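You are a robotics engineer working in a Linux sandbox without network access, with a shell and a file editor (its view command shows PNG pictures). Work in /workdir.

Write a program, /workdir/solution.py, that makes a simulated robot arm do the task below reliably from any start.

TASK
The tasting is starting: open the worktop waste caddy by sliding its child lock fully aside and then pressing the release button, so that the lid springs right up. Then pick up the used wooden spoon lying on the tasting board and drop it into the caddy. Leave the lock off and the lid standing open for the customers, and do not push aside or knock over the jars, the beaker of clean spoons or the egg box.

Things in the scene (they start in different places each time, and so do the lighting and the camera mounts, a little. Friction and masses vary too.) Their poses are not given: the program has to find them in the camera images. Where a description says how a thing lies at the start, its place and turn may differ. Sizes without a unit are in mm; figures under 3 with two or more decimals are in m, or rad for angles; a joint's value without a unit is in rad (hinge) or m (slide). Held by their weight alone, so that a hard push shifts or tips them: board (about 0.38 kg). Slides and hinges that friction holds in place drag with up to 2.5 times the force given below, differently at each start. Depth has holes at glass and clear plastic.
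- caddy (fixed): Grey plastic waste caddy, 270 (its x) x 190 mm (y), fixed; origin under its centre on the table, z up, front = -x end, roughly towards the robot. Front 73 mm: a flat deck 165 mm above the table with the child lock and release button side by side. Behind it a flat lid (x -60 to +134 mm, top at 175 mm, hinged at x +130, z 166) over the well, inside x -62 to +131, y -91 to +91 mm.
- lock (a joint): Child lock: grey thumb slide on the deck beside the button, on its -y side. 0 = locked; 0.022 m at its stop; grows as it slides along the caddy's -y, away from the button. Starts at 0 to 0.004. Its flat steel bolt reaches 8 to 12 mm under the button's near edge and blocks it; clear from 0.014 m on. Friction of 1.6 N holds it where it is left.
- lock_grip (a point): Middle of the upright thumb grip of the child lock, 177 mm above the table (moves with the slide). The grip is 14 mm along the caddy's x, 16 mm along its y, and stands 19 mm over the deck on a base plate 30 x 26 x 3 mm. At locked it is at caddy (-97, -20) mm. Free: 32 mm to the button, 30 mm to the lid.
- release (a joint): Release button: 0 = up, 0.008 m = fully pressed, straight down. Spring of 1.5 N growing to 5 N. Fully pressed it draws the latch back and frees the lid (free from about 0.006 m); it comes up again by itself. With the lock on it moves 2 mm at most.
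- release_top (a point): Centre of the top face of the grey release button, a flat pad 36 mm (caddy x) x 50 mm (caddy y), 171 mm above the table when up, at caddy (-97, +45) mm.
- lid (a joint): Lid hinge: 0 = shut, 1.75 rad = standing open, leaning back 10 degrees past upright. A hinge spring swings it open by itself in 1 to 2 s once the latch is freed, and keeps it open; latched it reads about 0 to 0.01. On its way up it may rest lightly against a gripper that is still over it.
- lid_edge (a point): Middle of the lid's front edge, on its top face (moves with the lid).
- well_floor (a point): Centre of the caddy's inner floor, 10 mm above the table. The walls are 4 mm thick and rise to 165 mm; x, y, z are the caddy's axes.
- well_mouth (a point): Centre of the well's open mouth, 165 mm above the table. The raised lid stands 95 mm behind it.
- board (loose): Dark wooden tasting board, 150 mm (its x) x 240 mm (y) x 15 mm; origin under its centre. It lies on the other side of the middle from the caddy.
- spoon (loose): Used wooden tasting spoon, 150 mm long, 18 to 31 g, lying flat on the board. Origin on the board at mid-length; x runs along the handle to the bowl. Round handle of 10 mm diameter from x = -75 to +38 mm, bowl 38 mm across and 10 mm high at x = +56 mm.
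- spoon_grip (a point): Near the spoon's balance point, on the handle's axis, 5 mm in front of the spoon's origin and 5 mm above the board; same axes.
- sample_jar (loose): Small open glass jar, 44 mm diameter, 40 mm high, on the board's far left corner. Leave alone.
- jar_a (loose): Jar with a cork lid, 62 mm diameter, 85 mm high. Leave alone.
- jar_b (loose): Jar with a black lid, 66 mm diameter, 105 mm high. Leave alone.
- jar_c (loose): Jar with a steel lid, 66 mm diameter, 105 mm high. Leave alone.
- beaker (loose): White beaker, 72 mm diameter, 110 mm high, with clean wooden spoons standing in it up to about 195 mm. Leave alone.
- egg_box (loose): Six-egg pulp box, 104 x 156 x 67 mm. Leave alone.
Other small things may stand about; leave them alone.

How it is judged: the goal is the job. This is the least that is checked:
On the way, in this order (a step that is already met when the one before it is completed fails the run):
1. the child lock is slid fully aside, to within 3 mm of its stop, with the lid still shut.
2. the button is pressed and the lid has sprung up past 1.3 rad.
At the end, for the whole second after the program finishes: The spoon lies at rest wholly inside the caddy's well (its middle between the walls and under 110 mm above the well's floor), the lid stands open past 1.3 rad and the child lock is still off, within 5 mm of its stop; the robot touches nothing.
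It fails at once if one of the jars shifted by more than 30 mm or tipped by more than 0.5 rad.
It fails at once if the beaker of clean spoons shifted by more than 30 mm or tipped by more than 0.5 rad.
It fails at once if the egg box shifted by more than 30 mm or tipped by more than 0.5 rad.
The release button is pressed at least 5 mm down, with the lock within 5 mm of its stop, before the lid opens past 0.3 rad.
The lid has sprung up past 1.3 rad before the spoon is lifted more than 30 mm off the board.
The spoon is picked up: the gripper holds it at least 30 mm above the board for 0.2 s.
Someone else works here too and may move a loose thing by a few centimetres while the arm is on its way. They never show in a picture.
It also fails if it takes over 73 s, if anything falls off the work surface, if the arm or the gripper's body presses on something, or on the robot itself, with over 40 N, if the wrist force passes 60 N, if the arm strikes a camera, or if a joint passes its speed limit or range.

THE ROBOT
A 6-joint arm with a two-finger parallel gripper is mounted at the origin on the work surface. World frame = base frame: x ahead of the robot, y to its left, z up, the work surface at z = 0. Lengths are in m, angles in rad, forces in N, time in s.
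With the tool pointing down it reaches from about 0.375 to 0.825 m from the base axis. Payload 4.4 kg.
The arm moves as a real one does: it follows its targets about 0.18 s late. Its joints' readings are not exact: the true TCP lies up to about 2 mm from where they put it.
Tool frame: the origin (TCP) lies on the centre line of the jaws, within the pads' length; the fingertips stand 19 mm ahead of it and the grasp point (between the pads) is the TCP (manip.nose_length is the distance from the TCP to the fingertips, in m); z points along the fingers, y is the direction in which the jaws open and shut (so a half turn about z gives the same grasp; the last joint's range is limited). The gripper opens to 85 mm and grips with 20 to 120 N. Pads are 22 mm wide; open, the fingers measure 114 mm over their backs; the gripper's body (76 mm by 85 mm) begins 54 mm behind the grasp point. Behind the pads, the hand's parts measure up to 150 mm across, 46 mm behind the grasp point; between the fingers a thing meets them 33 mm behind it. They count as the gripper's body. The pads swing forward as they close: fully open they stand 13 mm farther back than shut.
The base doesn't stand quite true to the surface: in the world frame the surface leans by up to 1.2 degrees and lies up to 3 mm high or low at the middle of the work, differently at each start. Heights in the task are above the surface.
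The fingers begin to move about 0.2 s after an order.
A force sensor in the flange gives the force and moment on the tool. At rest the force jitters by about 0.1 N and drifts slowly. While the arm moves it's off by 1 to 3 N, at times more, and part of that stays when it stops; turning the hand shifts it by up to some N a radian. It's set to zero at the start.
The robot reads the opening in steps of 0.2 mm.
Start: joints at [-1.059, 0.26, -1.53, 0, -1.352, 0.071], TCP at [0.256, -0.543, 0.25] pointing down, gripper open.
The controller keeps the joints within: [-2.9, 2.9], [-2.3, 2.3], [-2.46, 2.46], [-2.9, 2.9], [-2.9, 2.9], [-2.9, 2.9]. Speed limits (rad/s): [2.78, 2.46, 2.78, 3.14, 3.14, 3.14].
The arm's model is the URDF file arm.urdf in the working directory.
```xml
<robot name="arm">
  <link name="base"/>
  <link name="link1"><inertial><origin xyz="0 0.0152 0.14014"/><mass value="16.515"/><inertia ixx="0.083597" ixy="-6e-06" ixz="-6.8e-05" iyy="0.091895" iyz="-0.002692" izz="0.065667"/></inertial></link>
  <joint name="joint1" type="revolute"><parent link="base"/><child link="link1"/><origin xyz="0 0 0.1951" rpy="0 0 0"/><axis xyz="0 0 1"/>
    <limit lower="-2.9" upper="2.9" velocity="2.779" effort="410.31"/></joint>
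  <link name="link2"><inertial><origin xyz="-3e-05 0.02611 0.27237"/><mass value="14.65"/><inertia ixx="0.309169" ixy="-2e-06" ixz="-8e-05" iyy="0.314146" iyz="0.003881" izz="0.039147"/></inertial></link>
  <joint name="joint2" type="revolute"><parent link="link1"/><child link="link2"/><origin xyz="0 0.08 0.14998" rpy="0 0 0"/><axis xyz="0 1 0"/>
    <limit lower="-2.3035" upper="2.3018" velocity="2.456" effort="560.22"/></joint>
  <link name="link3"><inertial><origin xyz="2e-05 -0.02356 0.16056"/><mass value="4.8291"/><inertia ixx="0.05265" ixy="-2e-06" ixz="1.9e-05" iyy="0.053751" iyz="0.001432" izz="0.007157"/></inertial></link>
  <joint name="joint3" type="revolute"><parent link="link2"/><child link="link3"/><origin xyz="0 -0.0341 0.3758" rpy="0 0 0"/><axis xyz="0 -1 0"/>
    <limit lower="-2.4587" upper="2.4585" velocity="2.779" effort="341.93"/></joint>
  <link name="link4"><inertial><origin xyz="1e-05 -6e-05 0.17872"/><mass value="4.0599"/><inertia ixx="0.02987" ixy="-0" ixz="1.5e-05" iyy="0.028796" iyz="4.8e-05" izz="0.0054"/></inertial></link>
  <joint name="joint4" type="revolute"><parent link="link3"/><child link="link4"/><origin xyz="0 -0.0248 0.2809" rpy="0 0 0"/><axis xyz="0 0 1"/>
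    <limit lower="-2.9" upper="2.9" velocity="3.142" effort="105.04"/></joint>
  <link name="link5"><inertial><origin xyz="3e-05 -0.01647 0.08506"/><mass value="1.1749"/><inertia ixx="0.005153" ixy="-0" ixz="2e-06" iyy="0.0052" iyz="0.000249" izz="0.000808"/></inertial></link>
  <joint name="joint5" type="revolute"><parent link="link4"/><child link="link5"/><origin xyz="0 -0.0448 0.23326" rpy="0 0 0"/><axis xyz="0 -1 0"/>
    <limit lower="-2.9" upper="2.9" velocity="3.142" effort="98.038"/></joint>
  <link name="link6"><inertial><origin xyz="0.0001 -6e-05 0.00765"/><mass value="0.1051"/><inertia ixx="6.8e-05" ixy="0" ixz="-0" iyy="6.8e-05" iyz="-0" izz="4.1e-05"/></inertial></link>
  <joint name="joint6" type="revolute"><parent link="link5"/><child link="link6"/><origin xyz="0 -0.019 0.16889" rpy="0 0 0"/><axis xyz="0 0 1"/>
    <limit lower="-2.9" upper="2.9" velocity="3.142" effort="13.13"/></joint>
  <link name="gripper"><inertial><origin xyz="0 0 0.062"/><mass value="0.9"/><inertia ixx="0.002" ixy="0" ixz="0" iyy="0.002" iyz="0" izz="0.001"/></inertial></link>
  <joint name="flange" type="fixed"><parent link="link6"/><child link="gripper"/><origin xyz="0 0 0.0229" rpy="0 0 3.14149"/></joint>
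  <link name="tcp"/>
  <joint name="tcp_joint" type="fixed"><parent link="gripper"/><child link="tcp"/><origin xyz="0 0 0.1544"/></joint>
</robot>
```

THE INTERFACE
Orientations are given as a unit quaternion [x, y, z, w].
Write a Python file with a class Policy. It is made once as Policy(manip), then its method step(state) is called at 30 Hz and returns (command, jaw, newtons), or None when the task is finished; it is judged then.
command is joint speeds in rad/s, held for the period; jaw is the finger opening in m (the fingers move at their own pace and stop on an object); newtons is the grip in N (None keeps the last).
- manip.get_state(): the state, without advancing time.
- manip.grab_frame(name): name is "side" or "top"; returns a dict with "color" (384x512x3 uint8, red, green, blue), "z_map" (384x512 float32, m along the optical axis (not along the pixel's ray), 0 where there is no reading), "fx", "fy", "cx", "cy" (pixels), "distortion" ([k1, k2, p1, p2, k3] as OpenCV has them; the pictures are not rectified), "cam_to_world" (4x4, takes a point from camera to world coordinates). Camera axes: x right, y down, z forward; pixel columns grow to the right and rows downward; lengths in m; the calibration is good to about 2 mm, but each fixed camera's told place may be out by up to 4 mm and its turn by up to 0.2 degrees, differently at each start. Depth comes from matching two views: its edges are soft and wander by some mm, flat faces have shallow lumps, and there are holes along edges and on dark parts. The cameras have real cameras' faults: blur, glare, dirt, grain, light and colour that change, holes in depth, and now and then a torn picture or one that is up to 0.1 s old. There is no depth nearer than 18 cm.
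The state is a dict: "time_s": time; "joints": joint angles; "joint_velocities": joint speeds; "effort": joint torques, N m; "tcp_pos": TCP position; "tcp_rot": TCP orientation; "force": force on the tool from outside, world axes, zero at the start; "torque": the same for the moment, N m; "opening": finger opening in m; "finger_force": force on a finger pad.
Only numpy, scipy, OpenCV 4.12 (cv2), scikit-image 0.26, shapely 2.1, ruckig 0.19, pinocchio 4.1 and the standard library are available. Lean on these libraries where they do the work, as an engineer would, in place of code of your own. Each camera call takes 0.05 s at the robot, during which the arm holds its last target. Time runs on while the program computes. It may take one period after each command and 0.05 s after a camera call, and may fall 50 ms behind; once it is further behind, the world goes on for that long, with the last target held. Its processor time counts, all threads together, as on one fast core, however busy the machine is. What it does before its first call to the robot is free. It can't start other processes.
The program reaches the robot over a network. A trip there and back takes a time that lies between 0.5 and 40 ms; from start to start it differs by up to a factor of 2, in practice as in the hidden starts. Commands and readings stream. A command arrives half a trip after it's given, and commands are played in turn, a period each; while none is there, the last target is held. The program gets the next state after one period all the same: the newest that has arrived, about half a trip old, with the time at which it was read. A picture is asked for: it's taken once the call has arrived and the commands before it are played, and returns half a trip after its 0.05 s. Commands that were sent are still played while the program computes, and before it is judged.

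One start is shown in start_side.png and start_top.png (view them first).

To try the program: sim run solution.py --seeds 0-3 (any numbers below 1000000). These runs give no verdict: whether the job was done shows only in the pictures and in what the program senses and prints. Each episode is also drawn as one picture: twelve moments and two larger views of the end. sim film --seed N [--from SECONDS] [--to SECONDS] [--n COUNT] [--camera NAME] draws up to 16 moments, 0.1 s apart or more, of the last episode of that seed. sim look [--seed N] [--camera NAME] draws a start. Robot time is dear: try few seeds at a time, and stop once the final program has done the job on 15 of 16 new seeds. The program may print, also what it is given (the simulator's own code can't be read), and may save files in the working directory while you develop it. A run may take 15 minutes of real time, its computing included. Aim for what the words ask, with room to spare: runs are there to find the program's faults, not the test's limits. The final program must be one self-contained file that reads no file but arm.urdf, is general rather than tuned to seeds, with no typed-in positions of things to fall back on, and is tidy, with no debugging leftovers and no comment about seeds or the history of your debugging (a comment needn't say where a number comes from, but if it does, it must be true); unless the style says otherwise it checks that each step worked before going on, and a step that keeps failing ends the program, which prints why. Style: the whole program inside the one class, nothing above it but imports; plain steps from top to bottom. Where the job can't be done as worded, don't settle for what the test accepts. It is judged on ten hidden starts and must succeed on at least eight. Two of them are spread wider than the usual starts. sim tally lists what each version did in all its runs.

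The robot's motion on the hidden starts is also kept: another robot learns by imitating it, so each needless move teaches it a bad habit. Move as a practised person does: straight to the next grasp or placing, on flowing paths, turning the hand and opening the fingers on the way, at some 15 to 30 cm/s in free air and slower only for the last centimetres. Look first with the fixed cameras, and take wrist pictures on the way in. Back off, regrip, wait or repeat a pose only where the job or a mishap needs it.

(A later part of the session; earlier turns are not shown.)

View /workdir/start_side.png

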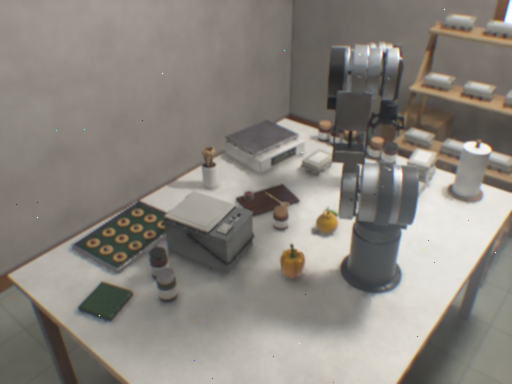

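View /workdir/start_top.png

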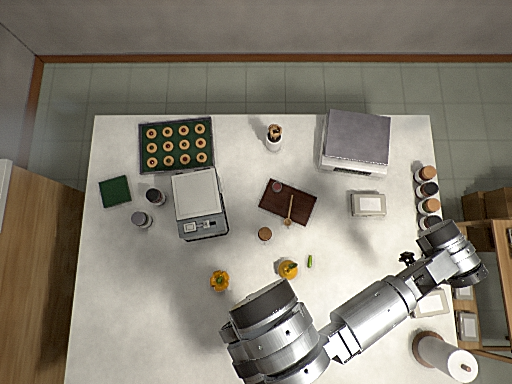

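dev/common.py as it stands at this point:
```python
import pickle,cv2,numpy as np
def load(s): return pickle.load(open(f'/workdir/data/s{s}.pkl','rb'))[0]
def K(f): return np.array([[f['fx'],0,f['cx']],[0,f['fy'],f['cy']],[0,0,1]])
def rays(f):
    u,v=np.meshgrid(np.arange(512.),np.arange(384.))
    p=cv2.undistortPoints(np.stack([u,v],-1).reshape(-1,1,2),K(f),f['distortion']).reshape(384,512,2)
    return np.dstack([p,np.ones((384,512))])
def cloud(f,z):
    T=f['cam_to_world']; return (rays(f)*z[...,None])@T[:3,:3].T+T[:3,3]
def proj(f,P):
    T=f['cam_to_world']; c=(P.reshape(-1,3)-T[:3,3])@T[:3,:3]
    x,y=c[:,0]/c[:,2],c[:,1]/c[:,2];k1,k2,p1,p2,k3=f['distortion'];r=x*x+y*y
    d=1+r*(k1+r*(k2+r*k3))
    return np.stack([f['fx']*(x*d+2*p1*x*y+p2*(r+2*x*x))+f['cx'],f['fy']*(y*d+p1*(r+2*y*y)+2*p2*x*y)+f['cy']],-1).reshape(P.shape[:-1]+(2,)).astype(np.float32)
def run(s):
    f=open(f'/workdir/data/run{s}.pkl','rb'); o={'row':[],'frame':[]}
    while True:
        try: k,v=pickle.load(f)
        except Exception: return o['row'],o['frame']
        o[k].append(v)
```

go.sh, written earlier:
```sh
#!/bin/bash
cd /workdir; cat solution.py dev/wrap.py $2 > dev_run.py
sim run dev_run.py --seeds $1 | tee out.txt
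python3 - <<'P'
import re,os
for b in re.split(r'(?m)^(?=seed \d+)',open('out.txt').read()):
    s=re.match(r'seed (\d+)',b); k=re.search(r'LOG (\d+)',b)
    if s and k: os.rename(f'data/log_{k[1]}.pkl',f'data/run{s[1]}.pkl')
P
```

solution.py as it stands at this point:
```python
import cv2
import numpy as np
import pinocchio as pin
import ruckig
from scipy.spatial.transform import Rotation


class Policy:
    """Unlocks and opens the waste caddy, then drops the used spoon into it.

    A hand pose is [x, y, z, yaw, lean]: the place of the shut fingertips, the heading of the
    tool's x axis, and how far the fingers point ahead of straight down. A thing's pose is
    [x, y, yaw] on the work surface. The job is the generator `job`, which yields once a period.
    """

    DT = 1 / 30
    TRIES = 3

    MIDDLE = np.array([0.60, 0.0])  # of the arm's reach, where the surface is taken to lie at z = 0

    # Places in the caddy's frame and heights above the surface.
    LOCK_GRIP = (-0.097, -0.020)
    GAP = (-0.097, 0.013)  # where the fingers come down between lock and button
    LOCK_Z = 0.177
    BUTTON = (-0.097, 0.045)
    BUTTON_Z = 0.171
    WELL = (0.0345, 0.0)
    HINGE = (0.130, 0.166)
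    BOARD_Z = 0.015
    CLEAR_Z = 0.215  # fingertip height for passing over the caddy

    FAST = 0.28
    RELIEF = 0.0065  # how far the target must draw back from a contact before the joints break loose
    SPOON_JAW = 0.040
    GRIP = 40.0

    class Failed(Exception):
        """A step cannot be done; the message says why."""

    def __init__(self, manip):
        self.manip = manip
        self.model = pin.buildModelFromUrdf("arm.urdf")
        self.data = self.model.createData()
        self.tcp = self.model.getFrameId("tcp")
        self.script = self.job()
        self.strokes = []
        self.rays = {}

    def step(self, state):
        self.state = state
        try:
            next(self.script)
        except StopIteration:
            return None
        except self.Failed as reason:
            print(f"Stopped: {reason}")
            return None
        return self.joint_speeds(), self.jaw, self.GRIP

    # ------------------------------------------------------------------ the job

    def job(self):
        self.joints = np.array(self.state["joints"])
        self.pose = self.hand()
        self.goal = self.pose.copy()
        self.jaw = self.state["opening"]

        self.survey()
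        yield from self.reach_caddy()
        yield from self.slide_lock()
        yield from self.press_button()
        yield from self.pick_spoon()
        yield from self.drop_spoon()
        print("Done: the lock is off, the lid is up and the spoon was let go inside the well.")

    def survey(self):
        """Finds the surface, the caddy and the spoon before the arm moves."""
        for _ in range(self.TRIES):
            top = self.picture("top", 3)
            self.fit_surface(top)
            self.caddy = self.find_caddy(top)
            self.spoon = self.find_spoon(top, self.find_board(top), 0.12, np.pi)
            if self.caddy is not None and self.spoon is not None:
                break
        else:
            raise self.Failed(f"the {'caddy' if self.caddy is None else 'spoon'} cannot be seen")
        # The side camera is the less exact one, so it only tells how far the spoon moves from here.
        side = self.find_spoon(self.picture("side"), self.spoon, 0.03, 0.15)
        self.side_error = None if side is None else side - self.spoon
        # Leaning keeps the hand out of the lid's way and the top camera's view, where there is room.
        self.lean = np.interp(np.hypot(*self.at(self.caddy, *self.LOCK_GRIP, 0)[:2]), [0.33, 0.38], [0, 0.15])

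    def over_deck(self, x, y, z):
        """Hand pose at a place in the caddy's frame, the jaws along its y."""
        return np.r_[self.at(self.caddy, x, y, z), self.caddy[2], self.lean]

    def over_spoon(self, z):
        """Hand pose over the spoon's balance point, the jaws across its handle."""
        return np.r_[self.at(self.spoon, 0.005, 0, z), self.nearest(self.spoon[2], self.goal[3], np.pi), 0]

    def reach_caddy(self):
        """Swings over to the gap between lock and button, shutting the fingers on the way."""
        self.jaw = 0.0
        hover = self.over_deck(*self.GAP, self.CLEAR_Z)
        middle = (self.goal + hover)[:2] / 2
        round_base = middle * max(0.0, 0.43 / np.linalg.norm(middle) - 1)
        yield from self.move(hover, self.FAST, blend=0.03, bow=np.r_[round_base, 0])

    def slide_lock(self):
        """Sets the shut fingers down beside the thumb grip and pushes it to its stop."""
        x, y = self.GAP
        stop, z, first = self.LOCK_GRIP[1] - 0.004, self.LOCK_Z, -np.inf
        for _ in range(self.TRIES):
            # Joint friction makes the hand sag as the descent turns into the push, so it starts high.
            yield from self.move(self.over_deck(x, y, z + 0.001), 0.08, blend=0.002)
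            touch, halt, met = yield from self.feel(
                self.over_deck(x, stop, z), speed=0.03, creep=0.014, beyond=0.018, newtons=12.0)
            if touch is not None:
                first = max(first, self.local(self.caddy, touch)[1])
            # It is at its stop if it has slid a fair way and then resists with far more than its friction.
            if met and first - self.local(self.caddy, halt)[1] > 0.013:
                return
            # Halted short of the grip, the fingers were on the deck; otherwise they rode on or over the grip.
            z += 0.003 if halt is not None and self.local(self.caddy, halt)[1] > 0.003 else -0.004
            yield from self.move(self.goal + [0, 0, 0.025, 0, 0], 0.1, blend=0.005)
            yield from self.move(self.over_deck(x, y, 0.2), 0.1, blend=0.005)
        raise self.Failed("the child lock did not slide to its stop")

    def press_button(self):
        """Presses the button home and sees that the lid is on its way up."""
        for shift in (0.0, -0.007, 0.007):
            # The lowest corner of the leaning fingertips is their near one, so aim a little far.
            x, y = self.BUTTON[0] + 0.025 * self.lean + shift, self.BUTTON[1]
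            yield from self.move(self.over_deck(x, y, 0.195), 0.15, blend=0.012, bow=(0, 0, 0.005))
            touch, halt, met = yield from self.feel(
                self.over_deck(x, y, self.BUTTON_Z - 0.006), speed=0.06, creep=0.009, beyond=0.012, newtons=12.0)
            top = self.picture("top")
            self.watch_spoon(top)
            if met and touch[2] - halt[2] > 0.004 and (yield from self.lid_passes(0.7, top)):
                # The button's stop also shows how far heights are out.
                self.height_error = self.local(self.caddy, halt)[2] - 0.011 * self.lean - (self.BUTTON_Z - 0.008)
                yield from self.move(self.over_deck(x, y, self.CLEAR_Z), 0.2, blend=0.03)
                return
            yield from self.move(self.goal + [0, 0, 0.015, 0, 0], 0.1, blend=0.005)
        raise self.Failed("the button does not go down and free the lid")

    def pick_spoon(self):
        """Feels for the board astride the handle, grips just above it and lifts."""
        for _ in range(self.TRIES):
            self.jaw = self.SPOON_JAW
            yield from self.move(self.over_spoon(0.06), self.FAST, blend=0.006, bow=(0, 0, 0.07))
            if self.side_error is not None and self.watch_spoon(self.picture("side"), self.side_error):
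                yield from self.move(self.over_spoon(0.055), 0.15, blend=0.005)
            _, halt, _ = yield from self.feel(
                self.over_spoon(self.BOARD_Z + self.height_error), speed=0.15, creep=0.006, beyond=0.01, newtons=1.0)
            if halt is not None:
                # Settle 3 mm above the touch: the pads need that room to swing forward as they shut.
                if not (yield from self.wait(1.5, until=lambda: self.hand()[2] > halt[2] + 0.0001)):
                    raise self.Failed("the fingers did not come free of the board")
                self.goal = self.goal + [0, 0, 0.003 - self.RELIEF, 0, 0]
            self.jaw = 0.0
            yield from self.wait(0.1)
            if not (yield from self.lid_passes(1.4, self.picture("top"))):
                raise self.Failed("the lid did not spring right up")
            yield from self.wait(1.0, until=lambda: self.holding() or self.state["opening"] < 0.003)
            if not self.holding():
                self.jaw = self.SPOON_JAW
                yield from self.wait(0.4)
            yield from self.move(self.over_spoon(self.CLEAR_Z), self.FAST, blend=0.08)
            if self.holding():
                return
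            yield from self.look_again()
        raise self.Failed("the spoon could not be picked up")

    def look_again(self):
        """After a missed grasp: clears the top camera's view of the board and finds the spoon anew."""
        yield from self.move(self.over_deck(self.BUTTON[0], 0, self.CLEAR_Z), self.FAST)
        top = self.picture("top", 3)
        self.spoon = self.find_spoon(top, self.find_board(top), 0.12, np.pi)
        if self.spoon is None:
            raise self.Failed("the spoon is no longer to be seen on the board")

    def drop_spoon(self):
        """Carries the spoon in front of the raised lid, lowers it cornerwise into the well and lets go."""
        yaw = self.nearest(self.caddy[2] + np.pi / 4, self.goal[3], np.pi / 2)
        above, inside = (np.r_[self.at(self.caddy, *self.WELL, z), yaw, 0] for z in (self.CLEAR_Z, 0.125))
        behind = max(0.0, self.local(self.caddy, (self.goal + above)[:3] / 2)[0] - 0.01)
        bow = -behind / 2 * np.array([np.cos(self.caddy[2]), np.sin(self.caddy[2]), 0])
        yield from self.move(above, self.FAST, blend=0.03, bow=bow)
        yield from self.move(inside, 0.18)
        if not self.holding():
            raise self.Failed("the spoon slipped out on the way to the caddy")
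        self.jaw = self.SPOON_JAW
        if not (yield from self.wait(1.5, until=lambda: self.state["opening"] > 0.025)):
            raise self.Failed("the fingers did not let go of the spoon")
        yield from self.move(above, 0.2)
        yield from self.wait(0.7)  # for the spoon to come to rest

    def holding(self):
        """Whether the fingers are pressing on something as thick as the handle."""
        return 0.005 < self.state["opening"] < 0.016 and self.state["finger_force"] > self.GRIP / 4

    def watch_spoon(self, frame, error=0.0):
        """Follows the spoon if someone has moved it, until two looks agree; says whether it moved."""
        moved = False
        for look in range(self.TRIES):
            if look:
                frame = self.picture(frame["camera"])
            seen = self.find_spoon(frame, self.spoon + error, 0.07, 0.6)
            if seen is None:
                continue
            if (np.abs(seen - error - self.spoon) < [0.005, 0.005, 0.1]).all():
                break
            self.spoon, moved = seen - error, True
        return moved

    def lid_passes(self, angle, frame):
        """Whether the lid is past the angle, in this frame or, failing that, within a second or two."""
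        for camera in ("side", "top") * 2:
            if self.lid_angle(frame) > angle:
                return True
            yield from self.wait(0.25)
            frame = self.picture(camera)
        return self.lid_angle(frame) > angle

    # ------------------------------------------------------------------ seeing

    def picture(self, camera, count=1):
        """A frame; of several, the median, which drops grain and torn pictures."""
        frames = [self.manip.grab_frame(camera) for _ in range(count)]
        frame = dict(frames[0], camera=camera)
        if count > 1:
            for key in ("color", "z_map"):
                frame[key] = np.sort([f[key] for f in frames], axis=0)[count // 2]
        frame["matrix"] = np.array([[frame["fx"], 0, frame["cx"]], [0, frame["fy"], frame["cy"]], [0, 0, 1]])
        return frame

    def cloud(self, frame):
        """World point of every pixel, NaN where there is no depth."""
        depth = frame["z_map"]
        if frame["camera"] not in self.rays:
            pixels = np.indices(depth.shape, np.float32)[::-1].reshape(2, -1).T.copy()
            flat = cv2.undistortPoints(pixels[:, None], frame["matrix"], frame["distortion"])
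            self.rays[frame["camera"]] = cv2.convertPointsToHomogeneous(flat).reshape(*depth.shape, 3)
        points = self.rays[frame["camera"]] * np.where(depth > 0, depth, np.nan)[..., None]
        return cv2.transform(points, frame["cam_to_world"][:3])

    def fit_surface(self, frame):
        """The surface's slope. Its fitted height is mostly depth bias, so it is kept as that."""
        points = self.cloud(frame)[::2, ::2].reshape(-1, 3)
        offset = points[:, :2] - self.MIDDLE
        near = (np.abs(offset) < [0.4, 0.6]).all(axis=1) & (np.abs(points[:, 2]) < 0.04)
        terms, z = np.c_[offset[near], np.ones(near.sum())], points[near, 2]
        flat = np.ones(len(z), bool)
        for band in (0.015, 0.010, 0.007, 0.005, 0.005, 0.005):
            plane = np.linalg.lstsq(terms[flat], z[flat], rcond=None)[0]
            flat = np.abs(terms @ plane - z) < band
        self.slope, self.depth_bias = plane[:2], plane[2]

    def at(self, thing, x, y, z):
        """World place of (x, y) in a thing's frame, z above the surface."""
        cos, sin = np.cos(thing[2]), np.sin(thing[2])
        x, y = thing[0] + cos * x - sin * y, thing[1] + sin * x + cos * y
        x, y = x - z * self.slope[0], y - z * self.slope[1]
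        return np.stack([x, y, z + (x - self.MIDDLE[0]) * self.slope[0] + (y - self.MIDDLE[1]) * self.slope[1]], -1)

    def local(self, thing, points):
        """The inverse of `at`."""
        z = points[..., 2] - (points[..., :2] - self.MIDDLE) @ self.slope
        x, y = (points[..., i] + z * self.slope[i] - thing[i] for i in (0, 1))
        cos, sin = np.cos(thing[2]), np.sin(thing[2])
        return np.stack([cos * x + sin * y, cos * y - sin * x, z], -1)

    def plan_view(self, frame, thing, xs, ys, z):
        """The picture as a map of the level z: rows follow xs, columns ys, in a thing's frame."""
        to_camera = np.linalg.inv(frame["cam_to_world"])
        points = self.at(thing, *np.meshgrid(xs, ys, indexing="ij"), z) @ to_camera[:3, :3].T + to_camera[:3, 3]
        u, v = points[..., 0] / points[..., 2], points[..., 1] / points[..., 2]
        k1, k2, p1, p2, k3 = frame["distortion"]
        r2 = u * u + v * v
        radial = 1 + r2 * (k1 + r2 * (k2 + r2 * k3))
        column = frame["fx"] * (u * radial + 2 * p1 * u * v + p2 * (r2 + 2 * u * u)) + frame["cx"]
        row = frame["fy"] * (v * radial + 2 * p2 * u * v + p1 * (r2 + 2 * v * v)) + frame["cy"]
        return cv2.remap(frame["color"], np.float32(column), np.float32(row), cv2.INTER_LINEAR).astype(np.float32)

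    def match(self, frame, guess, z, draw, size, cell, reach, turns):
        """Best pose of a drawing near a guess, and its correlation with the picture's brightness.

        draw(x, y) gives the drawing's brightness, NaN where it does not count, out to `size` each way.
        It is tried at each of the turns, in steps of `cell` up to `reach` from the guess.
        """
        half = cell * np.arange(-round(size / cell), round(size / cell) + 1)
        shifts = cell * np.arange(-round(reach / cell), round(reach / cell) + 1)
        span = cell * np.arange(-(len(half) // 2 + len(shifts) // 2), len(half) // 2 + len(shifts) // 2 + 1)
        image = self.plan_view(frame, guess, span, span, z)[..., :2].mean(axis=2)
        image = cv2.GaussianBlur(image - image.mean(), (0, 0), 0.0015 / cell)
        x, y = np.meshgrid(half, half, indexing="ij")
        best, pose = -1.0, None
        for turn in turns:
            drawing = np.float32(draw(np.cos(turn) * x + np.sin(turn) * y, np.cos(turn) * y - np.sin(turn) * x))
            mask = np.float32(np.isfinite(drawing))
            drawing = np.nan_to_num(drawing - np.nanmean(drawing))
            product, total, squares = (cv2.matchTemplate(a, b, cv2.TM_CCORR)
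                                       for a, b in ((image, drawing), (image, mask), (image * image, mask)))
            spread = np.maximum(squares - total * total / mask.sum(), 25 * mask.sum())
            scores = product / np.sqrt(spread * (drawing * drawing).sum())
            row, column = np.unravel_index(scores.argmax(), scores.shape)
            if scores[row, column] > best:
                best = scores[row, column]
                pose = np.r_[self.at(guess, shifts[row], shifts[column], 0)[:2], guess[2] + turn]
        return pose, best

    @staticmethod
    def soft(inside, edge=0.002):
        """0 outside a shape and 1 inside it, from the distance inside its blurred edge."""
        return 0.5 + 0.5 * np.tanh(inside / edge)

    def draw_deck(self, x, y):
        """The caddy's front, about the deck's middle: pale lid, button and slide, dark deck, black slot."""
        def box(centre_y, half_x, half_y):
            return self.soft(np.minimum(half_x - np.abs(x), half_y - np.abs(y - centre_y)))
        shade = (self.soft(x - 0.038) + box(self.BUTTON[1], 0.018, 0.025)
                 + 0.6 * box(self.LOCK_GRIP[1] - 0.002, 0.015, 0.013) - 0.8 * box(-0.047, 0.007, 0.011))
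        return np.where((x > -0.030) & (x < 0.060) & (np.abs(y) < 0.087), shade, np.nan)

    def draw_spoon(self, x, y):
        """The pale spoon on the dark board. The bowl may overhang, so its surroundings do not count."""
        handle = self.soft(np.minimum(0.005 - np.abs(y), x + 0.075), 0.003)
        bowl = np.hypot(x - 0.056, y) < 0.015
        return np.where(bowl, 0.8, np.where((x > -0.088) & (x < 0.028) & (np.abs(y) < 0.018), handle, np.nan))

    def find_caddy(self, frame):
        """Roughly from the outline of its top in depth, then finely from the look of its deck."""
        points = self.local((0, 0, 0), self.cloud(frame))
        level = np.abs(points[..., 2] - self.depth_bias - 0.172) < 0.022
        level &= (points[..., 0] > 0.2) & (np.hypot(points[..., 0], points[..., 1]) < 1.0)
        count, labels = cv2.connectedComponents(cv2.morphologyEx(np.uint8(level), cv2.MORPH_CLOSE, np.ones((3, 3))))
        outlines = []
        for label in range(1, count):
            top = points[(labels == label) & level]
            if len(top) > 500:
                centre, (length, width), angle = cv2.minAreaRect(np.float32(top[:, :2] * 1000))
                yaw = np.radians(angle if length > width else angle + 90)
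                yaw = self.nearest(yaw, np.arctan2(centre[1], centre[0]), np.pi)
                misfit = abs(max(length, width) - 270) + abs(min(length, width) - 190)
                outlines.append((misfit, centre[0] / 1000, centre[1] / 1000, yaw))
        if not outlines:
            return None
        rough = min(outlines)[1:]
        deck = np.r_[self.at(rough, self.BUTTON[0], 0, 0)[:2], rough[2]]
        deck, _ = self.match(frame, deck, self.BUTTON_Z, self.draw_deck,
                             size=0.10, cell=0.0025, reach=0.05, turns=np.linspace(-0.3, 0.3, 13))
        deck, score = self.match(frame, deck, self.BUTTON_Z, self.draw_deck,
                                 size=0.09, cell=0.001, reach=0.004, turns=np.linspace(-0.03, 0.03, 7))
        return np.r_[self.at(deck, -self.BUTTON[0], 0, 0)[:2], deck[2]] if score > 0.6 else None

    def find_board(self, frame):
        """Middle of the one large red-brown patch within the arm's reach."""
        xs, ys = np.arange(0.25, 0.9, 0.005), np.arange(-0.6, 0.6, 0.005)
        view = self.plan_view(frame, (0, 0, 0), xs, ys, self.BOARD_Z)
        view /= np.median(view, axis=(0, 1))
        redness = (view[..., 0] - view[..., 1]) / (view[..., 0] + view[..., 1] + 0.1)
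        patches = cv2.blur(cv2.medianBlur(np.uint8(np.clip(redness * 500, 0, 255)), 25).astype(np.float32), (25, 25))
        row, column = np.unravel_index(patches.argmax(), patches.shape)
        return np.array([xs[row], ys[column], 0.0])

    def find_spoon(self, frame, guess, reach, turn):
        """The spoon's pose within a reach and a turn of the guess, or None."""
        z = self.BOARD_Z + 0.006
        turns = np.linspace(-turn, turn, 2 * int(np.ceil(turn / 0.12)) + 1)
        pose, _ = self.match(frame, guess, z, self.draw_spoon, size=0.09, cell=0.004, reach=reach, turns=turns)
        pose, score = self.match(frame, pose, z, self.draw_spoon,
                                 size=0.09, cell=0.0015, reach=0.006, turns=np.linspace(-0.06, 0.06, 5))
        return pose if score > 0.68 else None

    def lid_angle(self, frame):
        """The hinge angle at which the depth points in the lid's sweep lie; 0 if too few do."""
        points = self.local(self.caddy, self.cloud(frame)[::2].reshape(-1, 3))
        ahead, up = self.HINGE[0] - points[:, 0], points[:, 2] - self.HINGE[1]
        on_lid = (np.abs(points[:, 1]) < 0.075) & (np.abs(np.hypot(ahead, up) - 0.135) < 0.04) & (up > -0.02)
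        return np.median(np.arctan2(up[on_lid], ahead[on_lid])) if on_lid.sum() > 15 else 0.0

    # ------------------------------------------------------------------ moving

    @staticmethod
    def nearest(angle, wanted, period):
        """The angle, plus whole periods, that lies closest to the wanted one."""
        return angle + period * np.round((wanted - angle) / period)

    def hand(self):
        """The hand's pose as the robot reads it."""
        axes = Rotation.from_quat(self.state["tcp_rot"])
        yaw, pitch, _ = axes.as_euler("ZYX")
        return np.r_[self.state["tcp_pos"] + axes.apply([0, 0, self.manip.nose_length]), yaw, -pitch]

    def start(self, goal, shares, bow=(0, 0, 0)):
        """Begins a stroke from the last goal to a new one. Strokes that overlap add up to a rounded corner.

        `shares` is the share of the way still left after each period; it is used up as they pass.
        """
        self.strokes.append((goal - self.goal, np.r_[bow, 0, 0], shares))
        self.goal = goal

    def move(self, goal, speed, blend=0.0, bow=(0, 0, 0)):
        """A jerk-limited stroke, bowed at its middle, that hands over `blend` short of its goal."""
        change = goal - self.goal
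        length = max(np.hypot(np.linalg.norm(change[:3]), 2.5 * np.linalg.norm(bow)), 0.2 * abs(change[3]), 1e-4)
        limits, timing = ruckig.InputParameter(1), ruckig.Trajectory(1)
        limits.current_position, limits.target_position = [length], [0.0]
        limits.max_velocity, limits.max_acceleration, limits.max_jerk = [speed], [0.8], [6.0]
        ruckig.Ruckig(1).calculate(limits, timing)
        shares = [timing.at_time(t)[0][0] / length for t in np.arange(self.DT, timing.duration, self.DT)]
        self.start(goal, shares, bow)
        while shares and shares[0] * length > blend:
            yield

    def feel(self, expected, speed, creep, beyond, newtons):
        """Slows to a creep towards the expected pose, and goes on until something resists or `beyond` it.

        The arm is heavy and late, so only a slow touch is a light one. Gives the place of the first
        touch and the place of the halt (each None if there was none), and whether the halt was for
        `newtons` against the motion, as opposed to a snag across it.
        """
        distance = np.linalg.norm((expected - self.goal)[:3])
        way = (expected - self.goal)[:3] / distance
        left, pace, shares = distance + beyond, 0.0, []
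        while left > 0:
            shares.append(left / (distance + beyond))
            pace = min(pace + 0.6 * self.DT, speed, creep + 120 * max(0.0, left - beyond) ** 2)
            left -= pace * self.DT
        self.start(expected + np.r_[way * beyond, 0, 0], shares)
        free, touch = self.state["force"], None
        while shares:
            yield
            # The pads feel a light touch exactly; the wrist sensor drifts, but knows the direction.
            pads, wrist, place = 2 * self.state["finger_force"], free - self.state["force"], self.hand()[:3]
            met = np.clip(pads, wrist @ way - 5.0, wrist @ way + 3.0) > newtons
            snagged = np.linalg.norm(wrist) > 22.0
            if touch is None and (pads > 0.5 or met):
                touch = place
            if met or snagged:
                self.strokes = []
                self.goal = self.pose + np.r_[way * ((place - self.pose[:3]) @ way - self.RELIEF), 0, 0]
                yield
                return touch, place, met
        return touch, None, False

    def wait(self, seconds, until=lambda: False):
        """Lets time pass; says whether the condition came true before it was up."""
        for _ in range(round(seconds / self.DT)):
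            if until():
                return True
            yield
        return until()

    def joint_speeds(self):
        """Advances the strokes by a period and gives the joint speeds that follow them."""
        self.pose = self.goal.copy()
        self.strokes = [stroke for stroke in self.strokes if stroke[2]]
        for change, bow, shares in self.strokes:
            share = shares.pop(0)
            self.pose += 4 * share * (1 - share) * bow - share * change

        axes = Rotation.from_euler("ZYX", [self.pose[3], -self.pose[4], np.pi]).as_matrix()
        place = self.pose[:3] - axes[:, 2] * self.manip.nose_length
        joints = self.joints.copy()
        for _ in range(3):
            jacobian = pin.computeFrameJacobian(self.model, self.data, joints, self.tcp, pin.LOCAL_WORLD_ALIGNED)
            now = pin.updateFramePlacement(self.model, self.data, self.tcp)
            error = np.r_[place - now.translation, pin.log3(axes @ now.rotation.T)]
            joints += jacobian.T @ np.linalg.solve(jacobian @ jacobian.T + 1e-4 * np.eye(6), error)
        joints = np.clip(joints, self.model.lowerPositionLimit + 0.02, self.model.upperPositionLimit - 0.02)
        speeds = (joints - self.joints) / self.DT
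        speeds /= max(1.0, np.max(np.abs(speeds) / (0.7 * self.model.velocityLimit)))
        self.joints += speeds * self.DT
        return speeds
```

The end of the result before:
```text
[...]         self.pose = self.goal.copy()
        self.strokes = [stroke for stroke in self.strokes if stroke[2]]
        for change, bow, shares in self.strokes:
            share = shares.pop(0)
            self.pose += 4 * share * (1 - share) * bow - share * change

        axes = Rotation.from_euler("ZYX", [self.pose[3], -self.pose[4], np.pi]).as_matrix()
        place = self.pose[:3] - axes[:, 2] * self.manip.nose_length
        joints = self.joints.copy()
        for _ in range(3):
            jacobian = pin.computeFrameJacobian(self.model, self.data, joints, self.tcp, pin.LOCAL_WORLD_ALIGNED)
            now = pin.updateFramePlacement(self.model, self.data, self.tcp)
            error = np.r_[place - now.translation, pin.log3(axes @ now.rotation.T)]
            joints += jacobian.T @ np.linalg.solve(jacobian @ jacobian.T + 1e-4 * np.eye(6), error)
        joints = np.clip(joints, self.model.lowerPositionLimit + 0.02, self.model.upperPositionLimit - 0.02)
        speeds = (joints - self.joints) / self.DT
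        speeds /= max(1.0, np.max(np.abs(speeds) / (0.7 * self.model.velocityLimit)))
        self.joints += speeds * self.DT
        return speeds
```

```bash
cd /workdir; cat > dev/edit.py <<'PY'
s=open('solution.py').read()
def rep(a,b):
    global s
    assert s.count(a)==1,a
    s=s.replace(a,b)
def cut(a,b):
    global s
    i,j=s.index(a),s.index(b); t=s[i:j]; s=s[:i]+s[j:]; return t
over=cut("    def over_deck","    def reach_caddy"); again=cut("    def look_again","    def drop_spoon")
rep("    def hand(self):",over+"    def hand(self):")
rep("    def holding(self):","    # ------------------------------------------------------------------ checking\n\n    def holding(self):")
rep("    def lid_passes(",again+"    def lid_passes(")
rep("wrist @ way - 5.0","wrist @ way - 8.0")
rep('''        yield from self.move(hover, self.FAST, blend=0.03, bow=np.r_[round_base, 0])''','''        yield from self.move(hover, self.FAST, blend=0.03, bow=np.r_[round_base, 0])''')
rep('''        middle = (self.goal + hover)[:2] / 2
''','''        # The path bows outwards where a straight one would cut in close to the base.
        middle = (self.goal + hover)[:2] / 2
''')
rep('''        behind = max(''','''        # Coming from farther back than the well, the path bows forwards to clear the lid's side edge.
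        behind = max(''')
rep('''        """The surface's slope. Its fitted height is mostly depth bias, so it is kept as that."""''','''        """Fits a plane to the surface: its slope is real, its height mostly the depth's own bias."""''')
open('solution.py','w').write(s)
PY
python3 dev/edit.py
cat > dev/survey.py <<'E'
_P = Policy
class Policy(_P):
    def match(self, frame, *a, **k):
        r = super().match(frame, *a, **k); self._s.append(round(float(r[1]), 2)); return r
    def job(self):
        self.joints = np.array(self.state["joints"]); self.pose = self.hand(); self.jaw = .085; self._s = []
        try: self.survey()
        finally: print("S", self.caddy, self.spoon, getattr(self, "side_error", "-"), self._s[1::2], "%.3f" % self.depth_bias)
        return
        yield
E
dev/go.sh 100-123 dev/survey.py | grep " S \|Stop\|Error" | cut -c1-200
```

```text
    S [ 0.5773  0.2199 -0.333 ] [ 0.5642 -0.2015 -2.9652] [-0.0031  0.0091  0.    ] [0.91, 0.96, 0.89] -0.003
    S [ 0.4999 -0.1801  0.063 ] [0.4537 0.1137 2.6762] [ 0.0054 -0.0072  0.    ] [0.82, 0.92, 0.96] -0.008
    S [ 0.5262  0.3086 -0.1378] [ 0.4495 -0.314  -3.1716] [ 0.0034 -0.0186  0.03  ] [0.89, 0.94, 0.85] -0.011
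    S [ 0.5827 -0.2413  0.253 ] [ 0.4364  0.0959 -2.7925] [-0.0061 -0.0022  0.03  ] [0.73, 0.96, 0.91] -0.002
    S [ 0.5749  0.2334 -0.2675] [ 0.5468 -0.1995  0.1464] [-0.0049 -0.0048 -0.03  ] [0.89, 0.88, 0.71] -0.003
    S [0.5751 0.2485 0.0037] [ 0.4762 -0.3293  2.5898] [-0.005  -0.0157  0.    ] [0.87, 0.97, 0.94] -0.003
    S [ 0.5889 -0.2505 -0.0314] [ 0.5175  0.1657 -2.8789] [ 0.007  -0.0048  0.    ] [0.93, 0.94, 0.92] 0.004
    S [0.5105 0.2512 0.1546] [ 0.5282 -0.3072  2.9952] [0.0048 0.0049 0.    ] [0.89, 0.97, 0.86] -0.001
    S [ 0.552   0.1363 -0.1103] [ 0.5074 -0.3825 -2.8225] [ 0.0048  0.0031 -0.03  ] [0.83, 0.95, 0.86] 0.004
    S [ 0.4831 -0.3696 -0.1203] [ 0.5255  0.3265 -2.9952] [-0.0081  0.0069 -0.03  ] [0.75, 0.97, 0.92] -0.008
    S [ 0.5413 -0.1745  0.0034] [ 0.4785  0.1432 -3.0252] [ 0.0278 -0.0184  0.    ] [0.78, 0.96, 0.88] 0.006
    S [0.4738 0.2518 0.1123] [ 0.5556 -0.2782  2.9689] [ 0.0158 -0.0027  0.    ] [0.88, 0.93, 0.87] 0.005
    S [ 0.5156  0.2976 -0.3339] [ 0.5784 -0.3105 -2.8225] [ 0.0006 -0.0193  0.    ] [0.89, 0.96, 0.87] -0.008
    S [0.5208 0.217  0.0824] [ 0.602  -0.183   2.8789] [ 0.0008 -0.0028  0.    ] [0.92, 0.97, 0.9] 0.011
    S [ 0.5473 -0.2395  0.1407] [0.5035 0.0625 3.0552] [0.0003 0.004  0.    ] [0.91, 0.94, 0.92] 0.001
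    S [ 0.4299 -0.3455  0.2245] [0.52   0.141  3.0852] [-0.0027 -0.0039  0.    ] [0.93, 0.94, 0.95] 0.002
    S [0.4671 0.3132 0.3076] [ 0.5826 -0.216  -2.9089] [ 0.0079 -0.0161  0.    ] [0.87, 0.96, 0.88] 0.001
    S [ 0.5268  0.1816 -0.1021] [ 0.4723 -0.2753  2.7362] [-0.0016 -0.0037  0.    ] [0.85, 0.93, 0.9] -0.000
    S [ 0.4751 -0.3568 -0.2017] [ 0.5285  0.1038 -3.0552] [ 0.0007 -0.008   0.    ] [0.93, 0.94, 0.93] 0.008
    S [ 0.587   0.2437 -0.2473] [ 0.4887 -0.2691  2.2708] [-0.0066  0.0101  0.    ] [0.9, 0.97, 0.87] -0.001
    S [0.5501 0.1412 0.0968] [ 0.6284 -0.167  -2.8789] [0.001 0.006 0.   ] [0.87, 0.9, 0.8] -0.000
    S [0.5201 0.264  0.0491] [ 0.5255 -0.247   3.1416] [0.0135 0.008  0.    ] [0.86, 0.94, 0.9] 0.008
    S [ 0.4823  0.2681 -0.209 ] [ 0.5308 -0.3365  3.0852] [ 0.0072 -0.0149  0.    ] [0.88, 0.97, 0.87] 0.003
    S [ 0.5166 -0.173  -0.2179] [0.4644 0.1395 2.8225] [-0.0038 -0.0114  0.    ] [0.88, 0.94, 0.92] 0.002
```

```bash
cd /workdir; cat > dev/off2.py <<'E'
import sys; sys.path.insert(0,'dev'); sys.path.insert(0,'.')
from common import *
from solution import Policy
np.set_printoptions(precision=3,suppress=True,linewidth=200)
class M:
    def __init__(s,fr): s.D={n:[f for t,m,f in fr if m==n] for n in ('top','side')}; s.i={'top':0,'side':0}
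    def grab_frame(s,n): s.i[n]+=1; return s.D[n][(s.i[n]-1)%len(s.D[n])]
class P(Policy):
    def match(s,*a,**k): r=super().match(*a,**k); s.s.append(round(float(r[1]),2)); return r
ims=[]
for s in sys.argv[1:]:
    rows,fr=run(s); p=P(M(fr)); p.s=[]; p.survey(); print(s,p.caddy,p.spoon,p.side_error,p.s)
    p.manip=M(fr); top=p.picture('top',3); side=p.picture('side')
    g=np.arange(.12,-.12,-.0008)
    def rect(im,x0,x1,y0,y1,ox=-.08): cv2.rectangle(im,(int((.12-y1)/.0008),int((.12+ox-x1)/.0008)),(int((.12-y0)/.0008),int((.12+ox-x0)/.0008)),(0,255,0),1)
    a=p.plan_view(top,p.caddy,g-.08,g,.171); rect(a,-.115,-.079,.02,.07); rect(a,-.135,-.06,-.095,.095); r=[a]
    for f,q in ((top,p.spoon),(side,p.spoon+(0 if p.side_error is None else p.side_error))):
        a=p.plan_view(f,q,g,g,.021); cv2.circle(a,(150,int(.064/.0008)),24,(0,255,0),1); cv2.line(a,(150,120),(150,int(.195/.0008)),(0,255,0),1); r.append(a)
    ims.append(np.hstack(r)[...,::-1])
if len(ims)%2: ims.append(ims[0]*0)
cv2.imwrite('pics/v.png',np.vstack([np.hstack(ims[i:i+2]) for i in range(0,len(ims),2)]).astype(np.uint8))
E
python3 dev/off2.py 103 104 109 110 112 120 102 101
```

View /workdir/pics/v.png

```text
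103 [ 0.583 -0.241  0.253] [ 0.436  0.096 -2.793] [-0.006 -0.002  0.03 ] [0.71, 0.73, 0.94, 0.96, 0.91, 0.91]
104 [ 0.575  0.233 -0.268] [ 0.547 -0.2    0.146] [-0.005 -0.005 -0.03 ] [0.88, 0.89, 0.88, 0.88, 0.71, 0.71]
109 [ 0.483 -0.37  -0.12 ] [ 0.525  0.327 -2.995] [-0.008  0.007 -0.03 ] [0.74, 0.75, 0.94, 0.97, 0.93, 0.92]
110 [ 0.541 -0.175  0.003] [ 0.478  0.143 -3.025] [ 0.028 -0.018  0.   ] [0.77, 0.78, 0.95, 0.96, 0.87, 0.88]
112 [ 0.516  0.298 -0.334] [ 0.578 -0.31  -2.823] [ 0.001 -0.019  0.   ] [0.89, 0.89, 0.93, 0.96, 0.87, 0.87]
120 [0.55  0.141 0.097] [ 0.628 -0.167 -2.879] [0.001 0.006 0.   ] [0.86, 0.87, 0.86, 0.9, 0.8, 0.8]
102 [ 0.526  0.309 -0.138] [ 0.45  -0.314 -3.172] [ 0.003 -0.019  0.03 ] [0.88, 0.89, 0.92, 0.94, 0.84, 0.85]
101 [ 0.5   -0.18   0.063] [0.454 0.114 2.676] [ 0.005 -0.007  0.   ] [0.81, 0.82, 0.91, 0.92, 0.97, 0.96]
```

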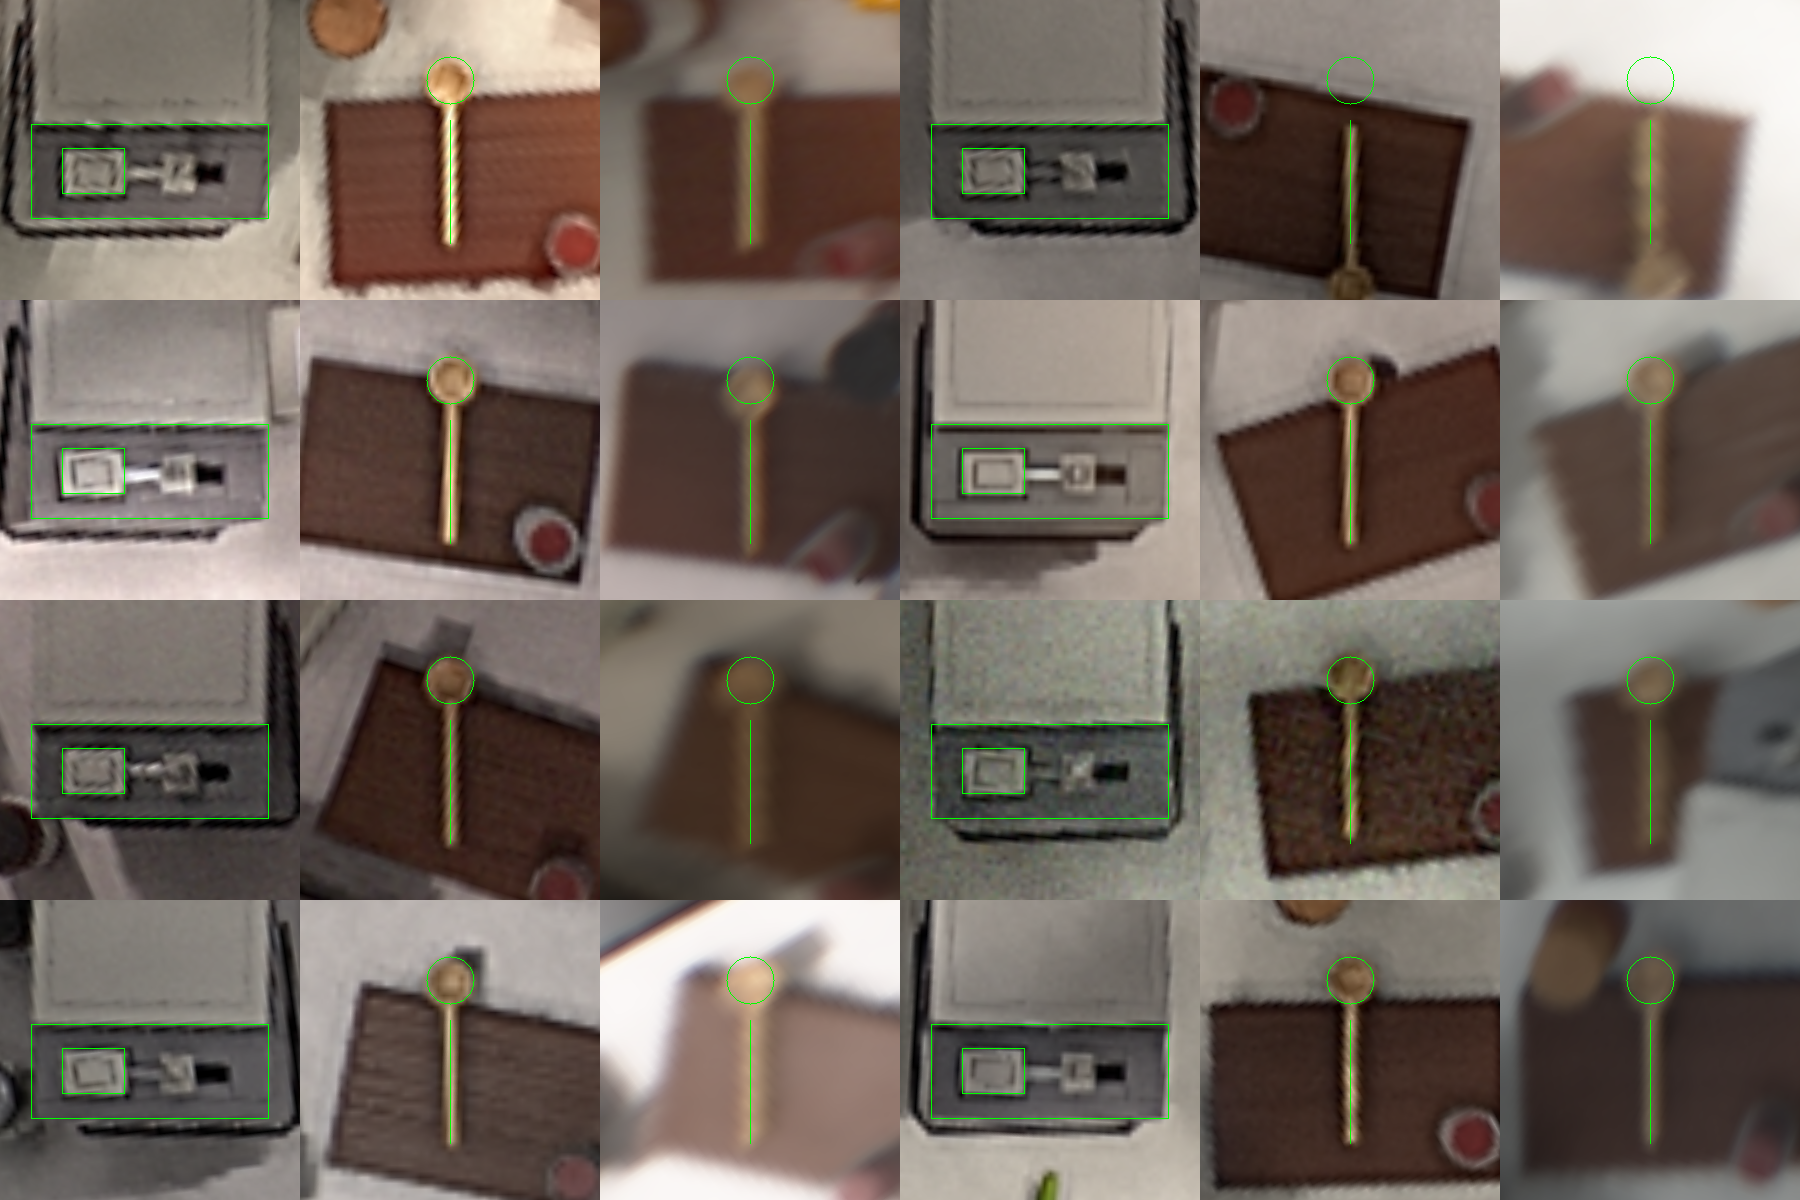

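```bash
cd /workdir; cat > dev/edit.py <<'PY'
s=open('solution.py').read()
def rep(a,b,n=1):
    global s
    assert s.count(a)==n,a
    s=s.replace(a,b)
rep("self.find_spoon(top, self.find_board(top), 0.12, np.pi)","self.search_spoon(top)",2)
rep('''        top = self.picture("top", 3)
        self.spoon = self.search_spoon(top)
        if self.spoon is None:''','''        self.spoon = self.search_spoon(self.picture("top", 3))
        if self.spoon is None:''')
rep("self.spoon, 0.03, 0.15)","self.spoon, 0.045, 0.15)")
rep('''    def lid_angle(''','''    def search_spoon(self, frame):
        """The spoon's pose anywhere on the board, or None."""
        pose = self.find_spoon(frame, self.find_board(frame), 0.12, np.pi)
        if pose is None:
            return None
        # Pale table beyond the handle's end can pass for the bowl; the real bowl is the yellower end.
        patch = np.linspace(-0.008, 0.008, 5)
        ends = (self.plan_view(frame, pose, x + patch, patch, self.BOARD_Z) for x in (0.056, -0.105))
        ahead, behind = (end[..., 1].mean() / (end[..., 2].mean() + 10) for end in ends)
        if ahead > behind:
            return pose
        return self.find_spoon(frame, np.r_[self.at(pose, -0.048, 0, 0)[:2], pose[2] + np.pi], 0.03, 0.15)

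    def lid_angle(''')
rep('''        return np.where((x > -0.030) & (x < 0.060) & (np.abs(y) < 0.087), shade, np.nan)''',
'''        glinting_bolt = (np.abs(x) < 0.009) & (np.abs(y - 0.005) < 0.016)
        return np.where((x > -0.030) & (x < 0.060) & (np.abs(y) < 0.087) & ~glinting_bolt, shade, np.nan)''')
rep("if score > 0.6 else None","if score > 0.55 else None")
open('solution.py','w').write(s)
PY
python3 dev/edit.py; python3 dev/off2.py $(seq 0 13) $(seq 100 123) 2>&1; python3 dev/off2.py 104 110 >/dev/null; python3 - <<'E'
import sys; sys.path.insert(0,'dev'); sys.path.insert(0,'.')
from common import *
from solution import Policy
class M:
    def __init__(s,fr): s.D={n:[f for t,m,f in fr if m==n] for n in ('top','side')}; s.i={'top':0,'side':0}
    def grab_frame(s,n): s.i[n]+=1; return s.D[n][(s.i[n]-1)%len(s.D[n])]
o=[]
for s in [*range(14),*range(100,124)]:
    p=Policy(M(run(s)[1])); top=p.picture('top',3); p.fit_surface(top); q=p.search_spoon(top); pa=np.linspace(-.008,.008,5)
    e=[p.plan_view(top,q,x+pa,pa,.015) for x in (.056,-.105)]; a,b=[x[...,1].mean()/(x[...,2].mean()+10) for x in e]; o.append(round(float(a/b),2))
print(o)
E
```

View /workdir/pics/v.png

```text
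0 [ 0.561  0.275 -0.344] [ 0.535 -0.1   -2.793] [-0.013  0.001  0.   ] [0.89, 0.9, 0.93, 0.96, 0.88, 0.89]
1 [ 0.549 -0.156  0.316] [0.46  0.334 3.142] [-0.003 -0.006  0.   ] [0.93, 0.93, 0.96, 0.97, 0.94, 0.95]
2 [ 0.578  0.112 -0.287] [ 0.587 -0.247  2.763] [0.002 0.005 0.   ] [0.89, 0.91, 0.95, 0.96, 0.89, 0.92]
3 [ 0.513 -0.232  0.061] [0.573 0.16  2.995] [-0.    -0.001  0.   ] [0.9, 0.91, 0.92, 0.94, 0.92, 0.95]
4 [ 0.584  0.219 -0.297] [ 0.5   -0.298  2.5  ] [0.002 0.009 0.   ] [0.91, 0.92, 0.9, 0.96, 0.89, 0.87]
5 [ 0.503 -0.156 -0.155] [0.511 0.307 2.909] [-0.004  0.005  0.   ] [0.91, 0.93, 0.93, 0.96, 0.94, 0.93]
6 [ 0.441  0.252 -0.083] [ 0.483 -0.18   2.676] [ 0.006 -0.005  0.   ] [0.89, 0.89, 0.93, 0.95, 0.9, 0.91]
7 [ 0.56  -0.188 -0.193] [0.567 0.283 2.909] [0.007 0.002 0.   ] [0.9, 0.91, 0.95, 0.96, 0.96, 0.96]
8 [0.506 0.245 0.2  ] [ 0.522 -0.26   2.995] [ 0.   -0.01  0.  ] [0.85, 0.86, 0.91, 0.96, 0.83, 0.83]
9 [ 0.523 -0.265  0.189] [ 0.492  0.196 -3.055] [-0.011  0.014  0.   ] [0.89, 0.91, 0.88, 0.96, 0.93, 0.94]
10 [ 0.589  0.197 -0.245] [ 0.53  -0.276 -2.823] [-0.005  0.007  0.03 ] [0.89, 0.89, 0.94, 0.96, 0.87, 0.88]
11 [ 0.524  0.266 -0.314] [ 0.593 -0.156  2.995] [ 0.006  0.003 -0.03 ] [0.92, 0.93, 0.95, 0.95, 0.78, 0.77]
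12 [ 0.568 -0.144 -0.226] [0.541 0.273 2.676] [-0.002  0.005 -0.03 ] [0.88, 0.9, 0.93, 0.95, 0.92, 0.91]
13 [ 0.491 -0.294 -0.166] [0.471 0.249 2.793] [-0.008  0.     0.   ] [0.93, 0.93, 0.92, 0.95, 0.93, 0.96]
100 [ 0.577  0.22  -0.333] [ 0.564 -0.201 -2.965] [-0.003  0.009  0.   ] [0.92, 0.93, 0.9, 0.96, 0.87, 0.89]
101 [ 0.5   -0.18   0.063] [0.454 0.114 2.676] [ 0.005 -0.007  0.   ] [0.84, 0.85, 0.91, 0.92, 0.97, 0.96]
102 [ 0.526  0.309 -0.138] [ 0.45  -0.314 -3.172] [ 0.003 -0.019  0.03 ] [0.88, 0.9, 0.92, 0.94, 0.84, 0.85]
103 [ 0.583 -0.242  0.253] [ 0.436  0.096 -2.793] [-0.006 -0.002  0.03 ] [0.74, 0.76, 0.94, 0.96, 0.91, 0.91]
104 [ 0.575  0.233 -0.268] [ 0.495 -0.207  3.288] [-0.009 -0.005  0.   ] [0.88, 0.89, 0.88, 0.88, 0.86, 0.88, 0.74, 0.72]
105 [0.574 0.248 0.004] [ 0.476 -0.329  2.59 ] [-0.005 -0.016  0.   ] [0.9, 0.9, 0.93, 0.97, 0.95, 0.94]
106 [ 0.589 -0.251 -0.031] [ 0.518  0.166 -2.879] [ 0.007 -0.005  0.   ] [0.93, 0.94, 0.9, 0.94, 0.89, 0.92]
107 [0.511 0.251 0.155] [ 0.528 -0.307  2.995] [0.005 0.005 0.   ] [0.9, 0.91, 0.94, 0.97, 0.84, 0.86]
108 [ 0.552  0.136 -0.11 ] [ 0.507 -0.382 -2.823] [ 0.005  0.003 -0.03 ] [0.87, 0.88, 0.93, 0.95, 0.85, 0.86]
109 [ 0.482 -0.37  -0.13 ] [ 0.525  0.327 -2.995] [-0.008  0.007 -0.03 ] [0.8, 0.81, 0.94, 0.97, 0.93, 0.92]
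110 [ 0.541 -0.175  0.003] [ 0.478  0.143 -3.025] [ 0.028 -0.018  0.   ] [0.8, 0.81, 0.95, 0.96, 0.87, 0.88]
111 [0.474 0.252 0.112] [ 0.556 -0.278  2.969] [ 0.016 -0.003  0.   ] [0.87, 0.88, 0.86, 0.93, 0.88, 0.87]
112 [ 0.515  0.297 -0.334] [ 0.578 -0.31  -2.823] [ 0.001 -0.019  0.   ] [0.92, 0.92, 0.93, 0.96, 0.87, 0.87]
113 [0.521 0.217 0.082] [ 0.602 -0.183  2.879] [ 0.001 -0.003  0.   ] [0.92, 0.92, 0.93, 0.97, 0.88, 0.9]
114 [ 0.547 -0.239  0.141] [0.504 0.063 3.055] [0.    0.004 0.   ] [0.9, 0.92, 0.89, 0.94, 0.92, 0.92]
115 [ 0.43  -0.346  0.225] [0.52  0.141 3.085] [-0.003 -0.004  0.   ] [0.93, 0.94, 0.86, 0.94, 0.95, 0.95]
116 [0.467 0.313 0.308] [ 0.583 -0.216 -2.909] [ 0.008 -0.016  0.   ] [0.89, 0.9, 0.92, 0.96, 0.88, 0.88]
117 [ 0.527  0.182 -0.102] [ 0.472 -0.275  2.736] [-0.002 -0.004  0.   ] [0.85, 0.87, 0.89, 0.93, 0.91, 0.9]
118 [ 0.475 -0.357 -0.202] [ 0.529  0.104 -3.055] [ 0.001 -0.008  0.   ] [0.92, 0.93, 0.91, 0.94, 0.93, 0.93]
119 [ 0.587  0.244 -0.247] [ 0.489 -0.269  2.271] [-0.007  0.01   0.   ] [0.89, 0.91, 0.93, 0.97, 0.86, 0.87]
120 [0.55  0.141 0.097] [ 0.628 -0.167 -2.879] [0.001 0.006 0.   ] [0.86, 0.87, 0.86, 0.9, 0.8, 0.8]
121 [0.52  0.264 0.049] [ 0.526 -0.247  3.142] [0.013 0.008 0.   ] [0.88, 0.88, 0.93, 0.94, 0.9, 0.9]
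122 [ 0.482  0.268 -0.209] [ 0.531 -0.336  3.085] [ 0.007 -0.015  0.   ] [0.91, 0.92, 0.94, 0.97, 0.86, 0.87]
123 [ 0.517 -0.173 -0.218] [0.464 0.139 2.823] [-0.004 -0.011  0.   ] [0.88, 0.88, 0.92, 0.94, 0.94, 0.92]
[1.26, 1.29, 1.51, 1.28, 1.46, 1.25, 1.35, 1.27, 1.48, 1.21, 1.35, 1.24, 1.32, 1.27, 1.35, 1.3, 1.31, 1.37, 1.36, 1.32, 1.34, 1.32, 1.27, 1.31, 1.24, 1.28, 1.33, 1.35, 1.4, 1.17, 1.18, 1.29, 1.19, 1.31, 1.35, 1.35, 1.26, 1.26]
```

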